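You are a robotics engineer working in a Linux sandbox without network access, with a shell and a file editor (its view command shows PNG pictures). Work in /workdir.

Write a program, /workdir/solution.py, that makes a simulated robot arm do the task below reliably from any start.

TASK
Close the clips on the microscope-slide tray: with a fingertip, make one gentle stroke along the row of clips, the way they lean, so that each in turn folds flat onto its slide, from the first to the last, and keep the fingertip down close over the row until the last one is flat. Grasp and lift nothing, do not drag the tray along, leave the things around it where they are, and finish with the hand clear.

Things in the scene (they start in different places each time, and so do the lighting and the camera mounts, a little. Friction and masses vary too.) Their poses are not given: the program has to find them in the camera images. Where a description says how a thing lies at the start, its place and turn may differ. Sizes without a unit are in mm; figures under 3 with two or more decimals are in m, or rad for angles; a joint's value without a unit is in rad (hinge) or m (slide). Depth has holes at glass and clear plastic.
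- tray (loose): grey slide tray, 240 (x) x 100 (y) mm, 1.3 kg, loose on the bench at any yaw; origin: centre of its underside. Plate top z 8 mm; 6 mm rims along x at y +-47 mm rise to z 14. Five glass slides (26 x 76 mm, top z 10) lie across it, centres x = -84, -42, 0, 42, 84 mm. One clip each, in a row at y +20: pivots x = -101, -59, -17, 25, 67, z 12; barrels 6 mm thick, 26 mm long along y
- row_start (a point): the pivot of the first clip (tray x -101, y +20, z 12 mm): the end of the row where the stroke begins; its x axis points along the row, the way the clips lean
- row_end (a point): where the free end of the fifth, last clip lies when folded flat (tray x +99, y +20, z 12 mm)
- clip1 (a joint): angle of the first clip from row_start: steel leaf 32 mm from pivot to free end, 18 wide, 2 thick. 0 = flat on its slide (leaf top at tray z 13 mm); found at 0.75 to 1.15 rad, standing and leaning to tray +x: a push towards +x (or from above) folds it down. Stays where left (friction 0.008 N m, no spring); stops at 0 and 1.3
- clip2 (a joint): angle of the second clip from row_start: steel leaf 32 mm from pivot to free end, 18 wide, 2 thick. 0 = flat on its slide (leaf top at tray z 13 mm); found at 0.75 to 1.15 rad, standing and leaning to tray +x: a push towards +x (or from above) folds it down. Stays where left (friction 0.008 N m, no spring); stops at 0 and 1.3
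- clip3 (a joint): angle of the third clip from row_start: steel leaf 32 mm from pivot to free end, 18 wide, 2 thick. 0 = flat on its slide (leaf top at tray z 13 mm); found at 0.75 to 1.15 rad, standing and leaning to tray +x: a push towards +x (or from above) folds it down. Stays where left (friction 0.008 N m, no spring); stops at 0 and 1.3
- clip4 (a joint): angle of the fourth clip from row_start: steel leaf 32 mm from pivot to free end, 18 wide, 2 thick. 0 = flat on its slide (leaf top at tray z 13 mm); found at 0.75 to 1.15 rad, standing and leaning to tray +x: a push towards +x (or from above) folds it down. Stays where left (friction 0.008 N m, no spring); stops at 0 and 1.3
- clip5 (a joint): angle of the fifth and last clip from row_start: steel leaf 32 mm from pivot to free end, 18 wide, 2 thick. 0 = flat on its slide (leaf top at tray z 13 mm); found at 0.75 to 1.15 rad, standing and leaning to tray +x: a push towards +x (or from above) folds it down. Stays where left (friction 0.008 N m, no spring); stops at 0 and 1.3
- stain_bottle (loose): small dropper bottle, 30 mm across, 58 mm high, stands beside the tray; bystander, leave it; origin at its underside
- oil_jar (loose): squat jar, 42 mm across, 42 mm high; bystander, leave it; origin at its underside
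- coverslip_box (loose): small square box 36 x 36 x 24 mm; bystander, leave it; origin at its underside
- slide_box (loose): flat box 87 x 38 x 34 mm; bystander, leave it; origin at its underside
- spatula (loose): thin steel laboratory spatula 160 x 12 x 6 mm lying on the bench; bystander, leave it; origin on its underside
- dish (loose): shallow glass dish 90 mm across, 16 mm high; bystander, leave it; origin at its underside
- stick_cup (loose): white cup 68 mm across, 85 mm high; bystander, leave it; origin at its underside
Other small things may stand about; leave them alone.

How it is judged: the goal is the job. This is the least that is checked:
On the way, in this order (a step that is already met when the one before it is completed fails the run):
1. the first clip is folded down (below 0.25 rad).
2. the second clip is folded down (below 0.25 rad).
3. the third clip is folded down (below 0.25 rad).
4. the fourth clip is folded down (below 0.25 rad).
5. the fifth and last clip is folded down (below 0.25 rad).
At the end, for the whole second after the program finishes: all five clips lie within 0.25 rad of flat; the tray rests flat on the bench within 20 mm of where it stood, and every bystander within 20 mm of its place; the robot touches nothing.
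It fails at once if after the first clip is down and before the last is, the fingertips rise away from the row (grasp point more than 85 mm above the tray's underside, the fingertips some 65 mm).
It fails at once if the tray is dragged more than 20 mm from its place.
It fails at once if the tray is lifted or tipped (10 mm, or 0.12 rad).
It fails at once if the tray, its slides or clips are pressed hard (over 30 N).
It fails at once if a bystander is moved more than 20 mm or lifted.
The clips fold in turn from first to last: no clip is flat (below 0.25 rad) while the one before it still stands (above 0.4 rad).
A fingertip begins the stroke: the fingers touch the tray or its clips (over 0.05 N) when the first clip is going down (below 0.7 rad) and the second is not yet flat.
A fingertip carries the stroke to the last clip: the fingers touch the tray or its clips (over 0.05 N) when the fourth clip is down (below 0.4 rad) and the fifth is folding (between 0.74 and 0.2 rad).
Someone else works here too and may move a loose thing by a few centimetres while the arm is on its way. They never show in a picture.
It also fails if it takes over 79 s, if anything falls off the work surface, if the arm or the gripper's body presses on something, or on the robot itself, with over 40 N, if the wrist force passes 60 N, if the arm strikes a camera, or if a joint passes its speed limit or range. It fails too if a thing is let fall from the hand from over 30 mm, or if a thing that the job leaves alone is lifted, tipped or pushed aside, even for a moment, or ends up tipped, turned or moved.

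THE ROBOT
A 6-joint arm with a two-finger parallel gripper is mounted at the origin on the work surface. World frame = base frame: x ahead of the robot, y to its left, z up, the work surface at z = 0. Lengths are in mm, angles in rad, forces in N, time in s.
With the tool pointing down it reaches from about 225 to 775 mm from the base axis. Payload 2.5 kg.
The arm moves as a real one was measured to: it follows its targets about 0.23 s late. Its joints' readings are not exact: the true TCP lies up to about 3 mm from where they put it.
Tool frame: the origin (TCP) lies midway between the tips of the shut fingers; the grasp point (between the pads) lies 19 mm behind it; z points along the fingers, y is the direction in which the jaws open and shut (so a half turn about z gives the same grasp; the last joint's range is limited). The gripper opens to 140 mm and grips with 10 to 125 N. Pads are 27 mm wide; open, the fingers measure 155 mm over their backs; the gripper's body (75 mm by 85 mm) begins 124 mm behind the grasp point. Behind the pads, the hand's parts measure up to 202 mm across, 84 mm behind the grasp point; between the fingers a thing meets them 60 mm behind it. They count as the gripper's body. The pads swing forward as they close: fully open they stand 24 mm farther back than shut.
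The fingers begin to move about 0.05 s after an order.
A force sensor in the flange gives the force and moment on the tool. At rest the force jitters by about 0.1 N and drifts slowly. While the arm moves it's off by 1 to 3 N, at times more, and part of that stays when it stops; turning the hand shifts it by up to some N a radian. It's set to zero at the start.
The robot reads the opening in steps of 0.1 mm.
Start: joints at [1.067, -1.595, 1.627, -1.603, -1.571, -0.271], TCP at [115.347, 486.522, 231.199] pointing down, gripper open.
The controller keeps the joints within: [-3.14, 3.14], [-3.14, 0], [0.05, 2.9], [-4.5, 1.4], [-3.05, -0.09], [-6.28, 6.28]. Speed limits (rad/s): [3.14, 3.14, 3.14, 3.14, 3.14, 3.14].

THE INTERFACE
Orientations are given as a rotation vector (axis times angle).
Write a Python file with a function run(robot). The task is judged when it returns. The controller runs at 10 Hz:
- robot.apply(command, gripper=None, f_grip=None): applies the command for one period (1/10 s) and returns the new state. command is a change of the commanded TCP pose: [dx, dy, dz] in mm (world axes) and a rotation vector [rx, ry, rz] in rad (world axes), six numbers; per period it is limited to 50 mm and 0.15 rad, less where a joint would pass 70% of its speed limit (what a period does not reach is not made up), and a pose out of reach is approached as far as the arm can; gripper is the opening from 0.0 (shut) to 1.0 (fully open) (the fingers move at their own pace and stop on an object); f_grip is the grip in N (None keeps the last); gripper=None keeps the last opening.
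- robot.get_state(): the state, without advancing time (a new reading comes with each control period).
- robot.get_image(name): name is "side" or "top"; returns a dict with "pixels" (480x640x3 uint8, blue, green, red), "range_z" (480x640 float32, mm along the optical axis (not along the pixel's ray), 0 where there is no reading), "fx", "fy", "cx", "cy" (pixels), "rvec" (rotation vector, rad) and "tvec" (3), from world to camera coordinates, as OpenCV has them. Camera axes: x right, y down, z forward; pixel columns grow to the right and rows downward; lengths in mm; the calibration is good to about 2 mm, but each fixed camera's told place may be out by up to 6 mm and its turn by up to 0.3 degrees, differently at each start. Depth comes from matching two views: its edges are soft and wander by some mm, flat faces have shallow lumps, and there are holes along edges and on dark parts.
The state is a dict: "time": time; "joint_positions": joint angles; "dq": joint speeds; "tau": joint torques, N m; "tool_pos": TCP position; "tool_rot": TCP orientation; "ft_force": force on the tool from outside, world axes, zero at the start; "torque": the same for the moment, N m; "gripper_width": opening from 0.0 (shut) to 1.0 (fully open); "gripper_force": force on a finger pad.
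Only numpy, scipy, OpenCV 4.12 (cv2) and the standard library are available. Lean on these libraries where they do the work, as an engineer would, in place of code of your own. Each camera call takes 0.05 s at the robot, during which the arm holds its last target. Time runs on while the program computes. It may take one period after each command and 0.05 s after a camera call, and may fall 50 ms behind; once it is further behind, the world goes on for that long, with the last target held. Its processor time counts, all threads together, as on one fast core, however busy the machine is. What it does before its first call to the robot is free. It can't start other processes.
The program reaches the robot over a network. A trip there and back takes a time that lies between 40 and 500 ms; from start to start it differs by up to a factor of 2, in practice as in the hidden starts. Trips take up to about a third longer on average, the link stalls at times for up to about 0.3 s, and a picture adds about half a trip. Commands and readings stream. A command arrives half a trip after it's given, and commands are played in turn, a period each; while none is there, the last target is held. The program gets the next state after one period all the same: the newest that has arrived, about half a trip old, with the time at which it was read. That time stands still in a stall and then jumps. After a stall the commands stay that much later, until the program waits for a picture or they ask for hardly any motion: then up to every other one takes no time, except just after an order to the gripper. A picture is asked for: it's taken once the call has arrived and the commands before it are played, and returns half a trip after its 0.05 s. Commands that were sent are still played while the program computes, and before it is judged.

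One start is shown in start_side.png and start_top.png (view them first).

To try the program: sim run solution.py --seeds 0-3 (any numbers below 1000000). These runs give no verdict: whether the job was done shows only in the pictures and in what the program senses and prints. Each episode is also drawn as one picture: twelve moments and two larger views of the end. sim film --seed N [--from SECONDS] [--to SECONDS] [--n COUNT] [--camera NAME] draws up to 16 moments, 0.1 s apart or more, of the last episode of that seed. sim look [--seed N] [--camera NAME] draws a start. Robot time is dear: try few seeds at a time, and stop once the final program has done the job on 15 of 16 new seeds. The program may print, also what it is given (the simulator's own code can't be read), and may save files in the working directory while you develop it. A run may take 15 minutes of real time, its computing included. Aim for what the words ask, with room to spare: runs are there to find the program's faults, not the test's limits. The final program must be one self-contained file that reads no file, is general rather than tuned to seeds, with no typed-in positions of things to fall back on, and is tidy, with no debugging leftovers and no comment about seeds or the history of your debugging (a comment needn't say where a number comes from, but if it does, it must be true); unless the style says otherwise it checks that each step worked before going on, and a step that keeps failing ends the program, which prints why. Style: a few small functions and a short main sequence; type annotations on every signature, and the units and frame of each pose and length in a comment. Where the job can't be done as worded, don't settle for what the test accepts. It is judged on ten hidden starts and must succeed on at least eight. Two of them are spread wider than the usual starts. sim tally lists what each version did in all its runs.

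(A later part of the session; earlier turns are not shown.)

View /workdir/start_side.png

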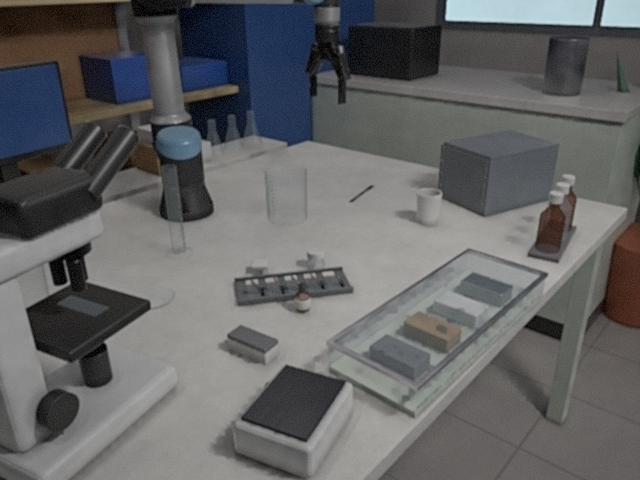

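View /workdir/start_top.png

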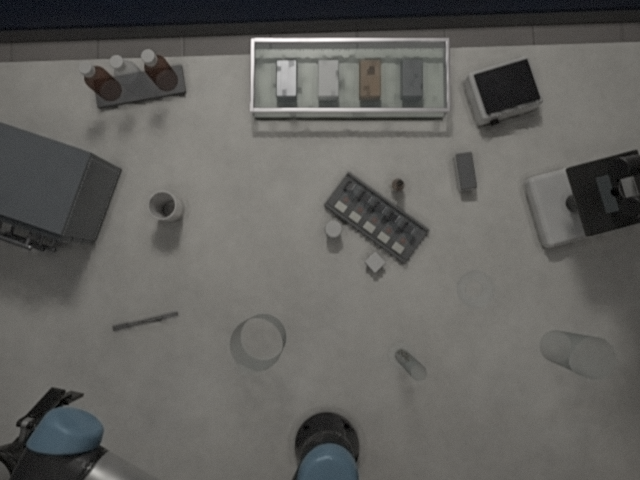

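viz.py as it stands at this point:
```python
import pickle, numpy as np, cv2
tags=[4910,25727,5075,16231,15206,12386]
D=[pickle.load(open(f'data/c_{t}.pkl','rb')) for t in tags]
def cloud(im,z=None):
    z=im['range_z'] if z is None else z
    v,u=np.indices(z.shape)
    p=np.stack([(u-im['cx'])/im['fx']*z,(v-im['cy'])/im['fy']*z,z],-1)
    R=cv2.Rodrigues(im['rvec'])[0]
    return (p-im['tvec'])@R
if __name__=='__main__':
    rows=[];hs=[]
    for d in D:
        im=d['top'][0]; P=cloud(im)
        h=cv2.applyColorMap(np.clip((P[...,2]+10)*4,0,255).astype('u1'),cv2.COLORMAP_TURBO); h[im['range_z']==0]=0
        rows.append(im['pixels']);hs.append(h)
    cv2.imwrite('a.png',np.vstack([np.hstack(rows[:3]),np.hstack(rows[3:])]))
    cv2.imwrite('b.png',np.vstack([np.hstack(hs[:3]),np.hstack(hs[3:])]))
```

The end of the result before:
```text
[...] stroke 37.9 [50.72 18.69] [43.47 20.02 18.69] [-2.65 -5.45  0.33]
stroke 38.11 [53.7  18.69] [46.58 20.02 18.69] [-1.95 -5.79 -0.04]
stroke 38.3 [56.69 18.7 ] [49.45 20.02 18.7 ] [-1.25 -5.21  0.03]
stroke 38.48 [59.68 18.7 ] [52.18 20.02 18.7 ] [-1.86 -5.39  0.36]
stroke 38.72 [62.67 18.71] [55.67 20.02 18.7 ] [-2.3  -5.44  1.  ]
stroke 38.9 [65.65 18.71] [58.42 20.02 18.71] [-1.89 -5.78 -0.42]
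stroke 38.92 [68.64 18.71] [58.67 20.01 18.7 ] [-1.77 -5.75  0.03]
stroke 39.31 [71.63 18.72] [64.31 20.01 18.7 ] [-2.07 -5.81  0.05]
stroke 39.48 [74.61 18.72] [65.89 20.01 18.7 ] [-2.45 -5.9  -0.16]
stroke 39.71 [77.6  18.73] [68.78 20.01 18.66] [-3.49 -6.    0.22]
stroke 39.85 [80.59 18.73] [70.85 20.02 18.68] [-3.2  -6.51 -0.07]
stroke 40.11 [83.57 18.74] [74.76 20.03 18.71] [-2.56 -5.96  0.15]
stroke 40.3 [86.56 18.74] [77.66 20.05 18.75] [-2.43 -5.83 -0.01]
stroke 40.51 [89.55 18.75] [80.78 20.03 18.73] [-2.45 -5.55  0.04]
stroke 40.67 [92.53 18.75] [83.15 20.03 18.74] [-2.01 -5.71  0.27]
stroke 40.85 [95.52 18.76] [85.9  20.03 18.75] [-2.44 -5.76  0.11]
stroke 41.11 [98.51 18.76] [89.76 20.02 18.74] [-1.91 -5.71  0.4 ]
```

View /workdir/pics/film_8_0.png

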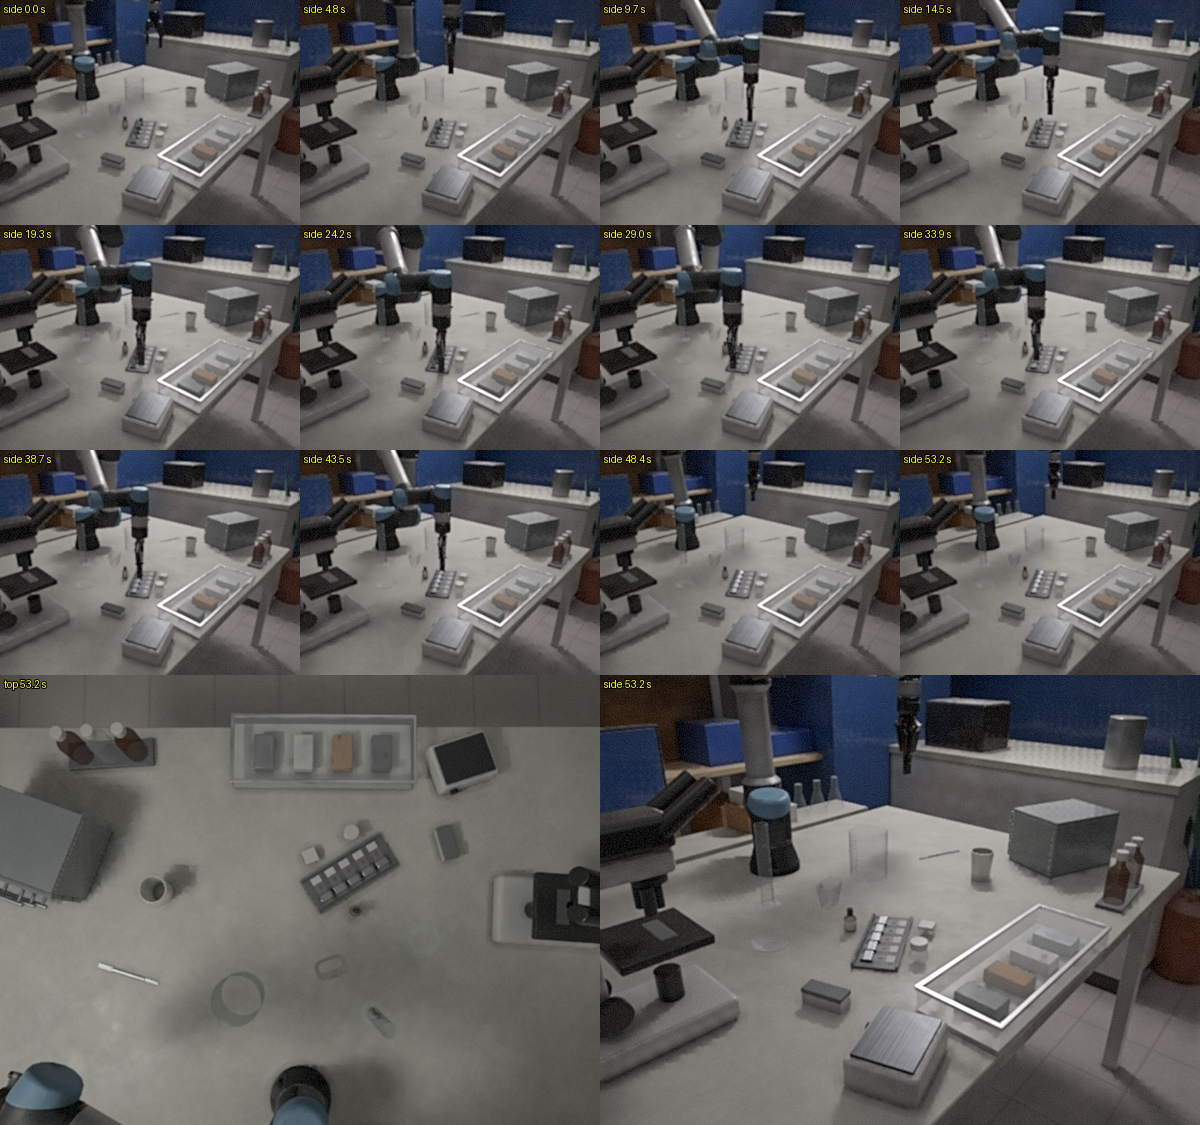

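```bash
cd /workdir; cat > solution.py <<'E'
"""Fold the five clips of the slide tray flat with one stroke of the shut fingertips.

Units: mm, rad, N, s. World frame: the robot's base, bench at z = 0. Tray frame: origin at the
centre of the tray's underside, x the way the clips lean. A tray pose is world (x, y, yaw).
"""
from dataclasses import dataclass
from typing import Any

import cv2
import numpy as np
from numpy.typing import ArrayLike
from scipy.optimize import least_squares, minimize
from scipy.spatial.transform import Rotation

# The tray (mm, tray frame).
PITCH = 42.0
SLIDE_X = PITCH * np.arange(-2, 3)
PIVOT_X = SLIDE_X - 17.0
ROW_Y = 20.0
PLATE_Z, SLIDE_Z, FLAT_LEAF_Z = 8.0, 10.0, 13.0

# The fingertip's path (mm, tray frame).
BARE_SPOTS = ((116.0, -18.0), (-116.0, -18.0))  # bare plate at the far and the near end
START_X, END_X = -122.0, 100.0
TRAVEL_Z = 260.0  # above the glassware
HOVER_Z = 70.0  # above the clips and the small things beside the tray
FEEL_FROM_Z, FEEL_TO_Z = 14.0, 3.5  # span in which to feel for the plate
LEAF_PASS_Z, BARREL_PASS_Z = 13.3, 19.5  # the stroke's height over a leaf and over a barrel
EASE_STEP, EASE_LIMIT = 0.3, 3.6  # lift per period of resistance, and in all

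PERIOD = 0.1  # s
TRAVEL_SPEED, NEAR_SPEED, STROKE_SPEED, FEEL_SPEED = 280.0, 80.0, 15.0, 0.9  # mm/s
TURN_SPEED = 0.8  # rad/s
TOUCH_FORCE, RESIST_FORCE = 1.8, 6.0  # N
MIN_MATCH = 0.5  # correlation below which the tray counts as not seen
MOVED = 4.0  # mm that the tray must shift in the side view to count as moved
FLAT_ANGLE = 0.2  # rad
TRIES = 3


class StepFailed(Exception):
    """A step did not work; the message says why."""


class Arm:
    """The robot with its fingers shut, and its commanded TCP pose (mm, world frame)."""

    def __init__(self, robot: Any) -> None:
        self.robot = robot
        self.state = robot.get_state()
        self.home = self.position = np.array(self.state["tool_pos"])
        self.rotation = Rotation.from_rotvec(self.state["tool_rot"])

    def step(self, position: np.ndarray, turn: ArrayLike = (0, 0, 0)) -> None:
        """Command a position (mm, world) and a turn (rotation vector, world) for one period."""
        self.state = self.robot.apply(np.r_[position - self.position, turn], gripper=0.0, f_grip=40)
        self.position = position
        self.rotation = Rotation.from_rotvec(turn) * self.rotation

    def move(self, goal: ArrayLike, speed: float, rotation: Rotation | None = None) -> None:
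        """Ease along a straight line to goal (mm, world) at a mean of at most speed (mm/s)."""
        way = goal - self.position
        turn = np.zeros(3) if rotation is None else (rotation * self.rotation.inv()).as_rotvec()
        duration = max(np.linalg.norm(way) / speed, np.linalg.norm(turn) / TURN_SPEED)
        for share in np.diff(-np.cos(np.linspace(0, np.pi, int(duration / PERIOD) + 4)) / 2):
            self.step(self.position + share * way, share * turn)

    def settle(self) -> None:
        """Wait until the TCP is within 0.5 mm of its commanded position."""
        for _ in range(30):
            self.step(self.position)
            if np.linalg.norm(self.state["tool_pos"] - self.position) < 0.5:
                return
        raise StepFailed(f"the arm did not reach {self.position.round()} mm")

    def withdraw(self) -> None:
        """Rise straight up and return to the start, where the hand hides nothing."""
        self.move([*self.position[:2], TRAVEL_Z], TRAVEL_SPEED)
        self.move([*self.home[:2], TRAVEL_Z], TRAVEL_SPEED)


@dataclass
class View:
    grey: np.ndarray  # brightness per pixel
    height: np.ndarray  # world z per pixel (mm), NaN where depth has a hole
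    projection: np.ndarray  # 3 x 4, world (mm) to pixels


@dataclass
class Sighting:
    tray: np.ndarray  # tray pose, from the top camera
    side: View  # the side view with the tray in that pose


def to_world(tray: ArrayLike, points: ArrayLike) -> np.ndarray:
    """Carry points (mm) from the frame of a tray pose to the world frame."""
    return points @ Rotation.from_euler("z", tray[2]).as_matrix().T + [tray[0], tray[1], 0]


def grid(half_x: float, half_y: float, spacing: float) -> np.ndarray:
    """Rows x columns x 3 points (mm, tray frame) at the height of the slides."""
    x, y = np.meshgrid(np.arange(-half_x, half_x + 1, spacing),
                       np.arange(-half_y, half_y + 1, spacing))
    return np.dstack([x, y, np.full(x.shape, SLIDE_Z)])


PATCH = grid(128, 56, 2)  # the tray and a margin of bench


def look(robot: Any, camera: str) -> View:
    """Take a picture, correcting the camera's told tilt and height against the bench."""
    image = robot.get_image(camera)
    lens = np.array([[image["fx"], 0, image["cx"]], [0, image["fy"], image["cy"]], [0, 0, 1]])
    axes = Rotation.from_rotvec(image["rvec"]).inv().as_matrix()  # camera to world
    eye = -axes @ image["tvec"]  # mm, world
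    depth = np.where(image["range_z"] > 0, image["range_z"], np.nan)
    rows, columns = np.indices(depth.shape)
    cloud = np.dstack([columns * depth, rows * depth, depth]) @ np.linalg.inv(lens).T  # mm, camera
    rough = cloud[::4, ::4] @ axes.T + eye  # mm, world
    bench = rough[(abs(rough[..., 2]) < 15) & (np.linalg.norm(rough, axis=2) < 900)] - eye
    slope_x, slope_y, eye[2] = least_squares(lambda p: bench @ [p[0], p[1], 1] + p[2],
                                             [0, 0, eye[2]], loss="cauchy", f_scale=2,
                                             x_scale="jac").x
    axes = Rotation.from_rotvec([slope_y, -slope_x, 0]).as_matrix() @ axes
    return View(cv2.cvtColor(image["pixels"], cv2.COLOR_BGR2GRAY), cloud @ axes[2] + eye[2],
                lens @ axes.T @ np.c_[np.eye(3), -eye])


def sample(view: View, layers: np.ndarray, points: np.ndarray) -> np.ndarray:
    """Read a view's per-pixel layers at a grid of points (mm, world)."""
    pixels = cv2.perspectiveTransform(points, view.projection).astype(np.float32)
    return cv2.remap(np.asarray(layers, np.float32), pixels, None, cv2.INTER_LINEAR,
                     borderMode=cv2.BORDER_REPLICATE)


def features(view: View) -> np.ndarray:
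    """The two layers by which the tray is known: log brightness, and holes in the depth."""
    return np.dstack([np.log(view.grey + 10.0), 0.5 * np.isnan(view.height)]).astype(np.float32)


def tray_model() -> np.ndarray:
    """The features expected over PATCH from above: dark plate, white labels, holes at the glass."""
    def box(x: float, y: float, half_x: float, half_y: float) -> np.ndarray:
        """A soft-edged rectangle (mm, tray frame)."""
        return np.clip(([half_x, half_y] - abs(PATCH[..., :2] - [x, y])) / 4 + 0.5, 0, 1).prod(2)

    labels = sum(box(x, -29, 13, 9) for x in SLIDE_X)
    glass = sum(box(x, 9, 13, 29) - box(x - 5, ROW_Y, 8, 9) for x in SLIDE_X)
    return np.dstack([0.6 * (labels - box(0, 0, 120, 50)), 0.5 * glass]).astype(np.float32)


def match(view: View, model: np.ndarray, centre: ArrayLike, span: float,
          yaws: np.ndarray) -> tuple[np.ndarray, float]:
    """The tray pose within span (mm) of centre (mm, world) that fits best, and its correlation."""
    layers, area = features(view), grid(span, span, 4)

    def correlate(pose: ArrayLike, points: np.ndarray, template: np.ndarray) -> np.ndarray:
        seen = sample(view, layers, to_world(pose, points))
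        return cv2.matchTemplate(seen, template, cv2.TM_CCOEFF_NORMED)

    candidates = []
    for yaw in yaws:
        frame = [*centre, yaw]
        _, score, _, (column, row) = cv2.minMaxLoc(correlate(frame, area, model[::2, ::2]))
        candidates.append((score, *to_world(frame, area[row, column] - PATCH[0, 0])[:2], yaw))
    guess = np.array(max(candidates)[1:])
    simplex = np.vstack([guess, guess + np.diag([3, 3, 0.03])])
    fit = minimize(lambda pose: -correlate(pose, PATCH, model).item(), guess, method="Nelder-Mead",
                   options={"initial_simplex": simplex, "xatol": 0.01})
    return fit.x, -fit.fun


def find_tray(robot: Any) -> tuple[np.ndarray, View]:
    """The tray's pose, and the top view in which it was found."""
    for _ in range(TRIES):
        top = look(robot, "top")
        rows, columns = top.grey.shape
        middle = np.linalg.solve(top.projection[:, [0, 1, 3]], [columns / 2, rows / 2, 1])
        tray, score = match(top, tray_model(), middle[:2] / middle[2], 600,
                            np.radians(np.arange(0, 360, 5)))
        if score > MIN_MATCH:
            return tray, top
    raise StepFailed(f"the top camera does not find the tray (best match {score:.2f})")


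def survey(robot: Any) -> Sighting:
    """Sight the tray; the side view comes first, so that any later move of the tray shows in it."""
    side = look(robot, "side")
    return Sighting(find_tray(robot)[0], side)


def shift(before: np.ndarray, after: np.ndarray) -> float:
    """How far (mm) the ends of the row lie apart, at most, between two tray poses."""
    ends = [[PIVOT_X[0], ROW_Y, 0], [END_X, ROW_Y, 0]]
    return np.linalg.norm(to_world(after, ends) - to_world(before, ends), axis=1).max()


def still_there(robot: Any, seen: Sighting) -> bool:
    """Whether the side camera, which sees under the hand, shows the tray where it was sighted."""
    model = sample(seen.side, features(seen.side), to_world(seen.tray, PATCH))
    tray, score = match(look(robot, "side"), model, seen.tray[:2], 220,
                        seen.tray[2] + np.linspace(-0.3, 0.3, 9))
    return score > MIN_MATCH and shift(seen.tray, tray) < MOVED


def hand_rotation(arm: Arm, yaw: float) -> Rotation:
    """The nearer of the two tool-down rotations (world) with the pads' width across the row."""
    options = [Rotation.from_euler("xz", [np.pi, yaw + side * np.pi / 2]) for side in (-1, 1)]
    return min(options, key=lambda option: (option * arm.rotation.inv()).magnitude())


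def hover(arm: Arm, seen: Sighting, spot: tuple[float, float]) -> Sighting:
    """Bring the fingertip over a spot (mm, tray frame), sighting the tray anew if it was moved."""
    for _ in range(TRIES):
        if arm.position[2] > 2 * HOVER_Z:
            arm.move(to_world(seen.tray, [0, 0, TRAVEL_Z]), TRAVEL_SPEED,
                     hand_rotation(arm, seen.tray[2]))
        arm.move(to_world(seen.tray, [*spot, HOVER_Z]), TRAVEL_SPEED)
        if still_there(arm.robot, seen):
            return seen
        print("The tray seems to have been moved: looking again.")
        arm.withdraw()
        seen = survey(arm.robot)
    raise StepFailed("the tray does not stay where it was seen")


def feel_plate(arm: Arm) -> float:
    """Touch the plate below and rise again; return by how much (mm) the arm's z reads too high."""
    above = arm.position
    arm.move([*above[:2], FEEL_FROM_Z], NEAR_SPEED)
    arm.settle()
    free = [arm.state["ft_force"][2]]  # N, upward force out of contact
    pressed = 0  # periods in a row with contact
    while pressed < 4:
        if arm.position[2] < FEEL_TO_Z:
            raise StepFailed("the fingertip did not meet the tray's plate")
        arm.step(arm.position - [0, 0, 0 if pressed else FEEL_SPEED * PERIOD])
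        force = arm.state["ft_force"][2]
        pressed = pressed + 1 if force - np.median(free[-15:]) > TOUCH_FORCE else 0
        if not pressed:
            free.append(force)
    error = arm.state["tool_pos"][2] - PLATE_Z
    arm.move(above, NEAR_SPEED)
    return error


def stroke_path(far_error: float, near_error: float) -> np.ndarray:
    """One point (mm, tray frame) per period: down onto each leaf, and just over each barrel."""
    x = np.arange(START_X, END_X, STROKE_SPEED * PERIOD)
    z = LEAF_PASS_Z + (BARREL_PASS_Z - LEAF_PASS_Z) * abs(np.cos(np.pi * (x - PIVOT_X[0]) / PITCH))
    z[x < PIVOT_X[0]] = BARREL_PASS_Z
    (far_x, _), (near_x, _) = BARE_SPOTS
    z += np.interp(x, [near_x, far_x], [near_error, far_error])
    return np.c_[x, np.full(x.shape, ROW_Y), z]


def stroke(arm: Arm, path: np.ndarray) -> None:
    """Follow the path (mm, world), easing upward if it takes more force than a clip should."""
    arm.move(path[0], NEAR_SPEED)
    arm.settle()
    free = arm.state["ft_force"]  # N, world
    lift = 0.0  # mm
    for point in path:
        arm.step(point + [0, 0, lift])
        if np.linalg.norm(arm.state["ft_force"] - free) > RESIST_FORCE:
            lift += EASE_STEP
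        if lift > EASE_LIMIT:
            raise StepFailed("something keeps resisting the stroke")
    arm.settle()


def clip_angles(top: View, tray: np.ndarray) -> np.ndarray:
    """Each clip's angle (rad) from the height of its outer half; NaN if only glass shows there."""
    reach = 22.0  # mm from the pivot
    angles = []
    for pivot in PIVOT_X:
        leaf = grid(6, 4, 1) + [pivot + reach, ROW_Y, FLAT_LEAF_Z - SLIDE_Z]
        heights = sample(top, top.height, to_world(tray, leaf))
        height = np.nanmedian(heights) if np.isfinite(heights).mean() > 0.25 else np.nan
        angles.append(np.arctan2(height - FLAT_LEAF_Z, reach))
    return np.array(angles)


def inspect(robot: Any, before: np.ndarray) -> None:
    """Check from above that the clips lie flat, and report how far the tray is from its pose."""
    for _ in range(TRIES):
        tray, top = find_tray(robot)
        angles = clip_angles(top, tray).round(2)
        if np.all(angles < FLAT_ANGLE):
            print(f"All clips flat: {angles} rad; tray shifted {shift(before, tray):.1f} mm.")
            return
    raise StepFailed(f"not every clip is seen flat after the stroke: {angles} rad")


def run(robot: Any) -> None:
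    arm = Arm(robot)
    try:
        seen = survey(robot)
        height_errors = []
        for spot in BARE_SPOTS:
            seen = hover(arm, seen, spot)
            height_errors.append(feel_plate(arm))
        seen = hover(arm, seen, (START_X, ROW_Y))
        stroke(arm, to_world(seen.tray, stroke_path(*height_errors)))
        arm.withdraw()
        inspect(robot, seen.tray)
    except StepFailed as failure:
        print(f"Stopped: {failure}.")
        arm.withdraw()
E
cat > t3.py <<'E'
from solution import *
from viz import D, cloud
import pickle,time
np.set_printoptions(suppress=True,precision=2,linewidth=150)
class R:
    def __init__(s,i): s.i=i
    def get_image(s,n): return s.i
for d in D:
    t=time.time(); p,v=find_tray(R(d['top'][0])); t=time.time()-t
    print(p,round(t,2),match(v,tray_model(),p[:2],200,[p[2]])[1],match(v,tray_model(),p[:2],600,p[2]+np.arange(.5,5.8,.08))[1],clip_angles(v,p))
P=cloud(D[3]['top'][0]);print('case',np.percentile(P[104:114,260:430,2][D[3]['top'][0]['range_z'][104:114,260:430]>0],[50,90]))
out=[]
for t in (4910,25727):
    tray,L,ims=pickle.load(open(f'data/e_{t}.pkl','rb'))
    S=[look(R(i),n) for n,s,i in ims if n=='side']
    m=sample(S[0],features(S[0]),to_world(tray,PATCH))
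    row=[]
    for v in S:
        q,s=match(v,m,tray[:2],220,tray[2]+np.linspace(-.3,.3,9)); print(shift(tray,q),s)
        f=sample(v,features(v),to_world(tray,grid(128,56,.7))); row.append(np.vstack([np.exp(f[...,0])*1.4,f[...,1]*500,np.nan_to_num(sample(v,v.height,to_world(tray,grid(128,56,.7))))*3+20]))
    out.append(np.hstack(row))
    for n,s,i in ims[-3:]: inspect(R(i),tray)
cv2.imwrite('a.png',np.vstack(out).clip(0,255).astype('u1'))
E
python3 t3.py
```

View /workdir/a.png

```text
[ 563.53 -129.43    2.12] 0.76 0.7775523662567139 0.46488967537879944 [nan nan nan nan nan]
[524.09  -4.74   5.1 ] 0.77 0.7940872311592102 0.4697021543979645 [0.66  nan  nan  nan 0.72]
[ 466.63 -152.63    0.85] 0.73 0.8070621490478516 0.4747038185596466 [0.75 0.62  nan  nan  nan]
[625.59 -10.15   2.62] 0.68 0.6582067608833313 0.45379751920700073 [ nan  nan  nan 0.72  nan]
[558.54   5.99   1.8 ] 0.7 0.7581369876861572 0.48221156001091003 [ nan  nan  nan 0.78  nan]
[538.41  77.35   4.11] 0.7 0.7589802742004395 0.46929457783699036 [ nan  nan 0.75  nan  nan]
case [63.39 66.26]
0.0 1.0
0.4507654948835231 0.9624367952346802
6.079388680333438 0.6888570785522461
1.096449503695813 0.753958523273468
1.1137542297191276 0.5826302170753479
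Traceback (most recent call last):
  File "/workdir/t3.py", line 22, in <module>
    for n,s,i in ims[-3:]: inspect(R(i),tray)
                           ~~~~~~~^^^^^^^^^^^
  File "/workdir/solution.py", line 292, in inspect
    raise StepFailed(f"not every clip is seen flat after the stroke: {angles} rad")
solution.StepFailed: not every clip is seen flat after the stroke: [0.2  0.12 0.21 0.17 0.1 ] rad
```

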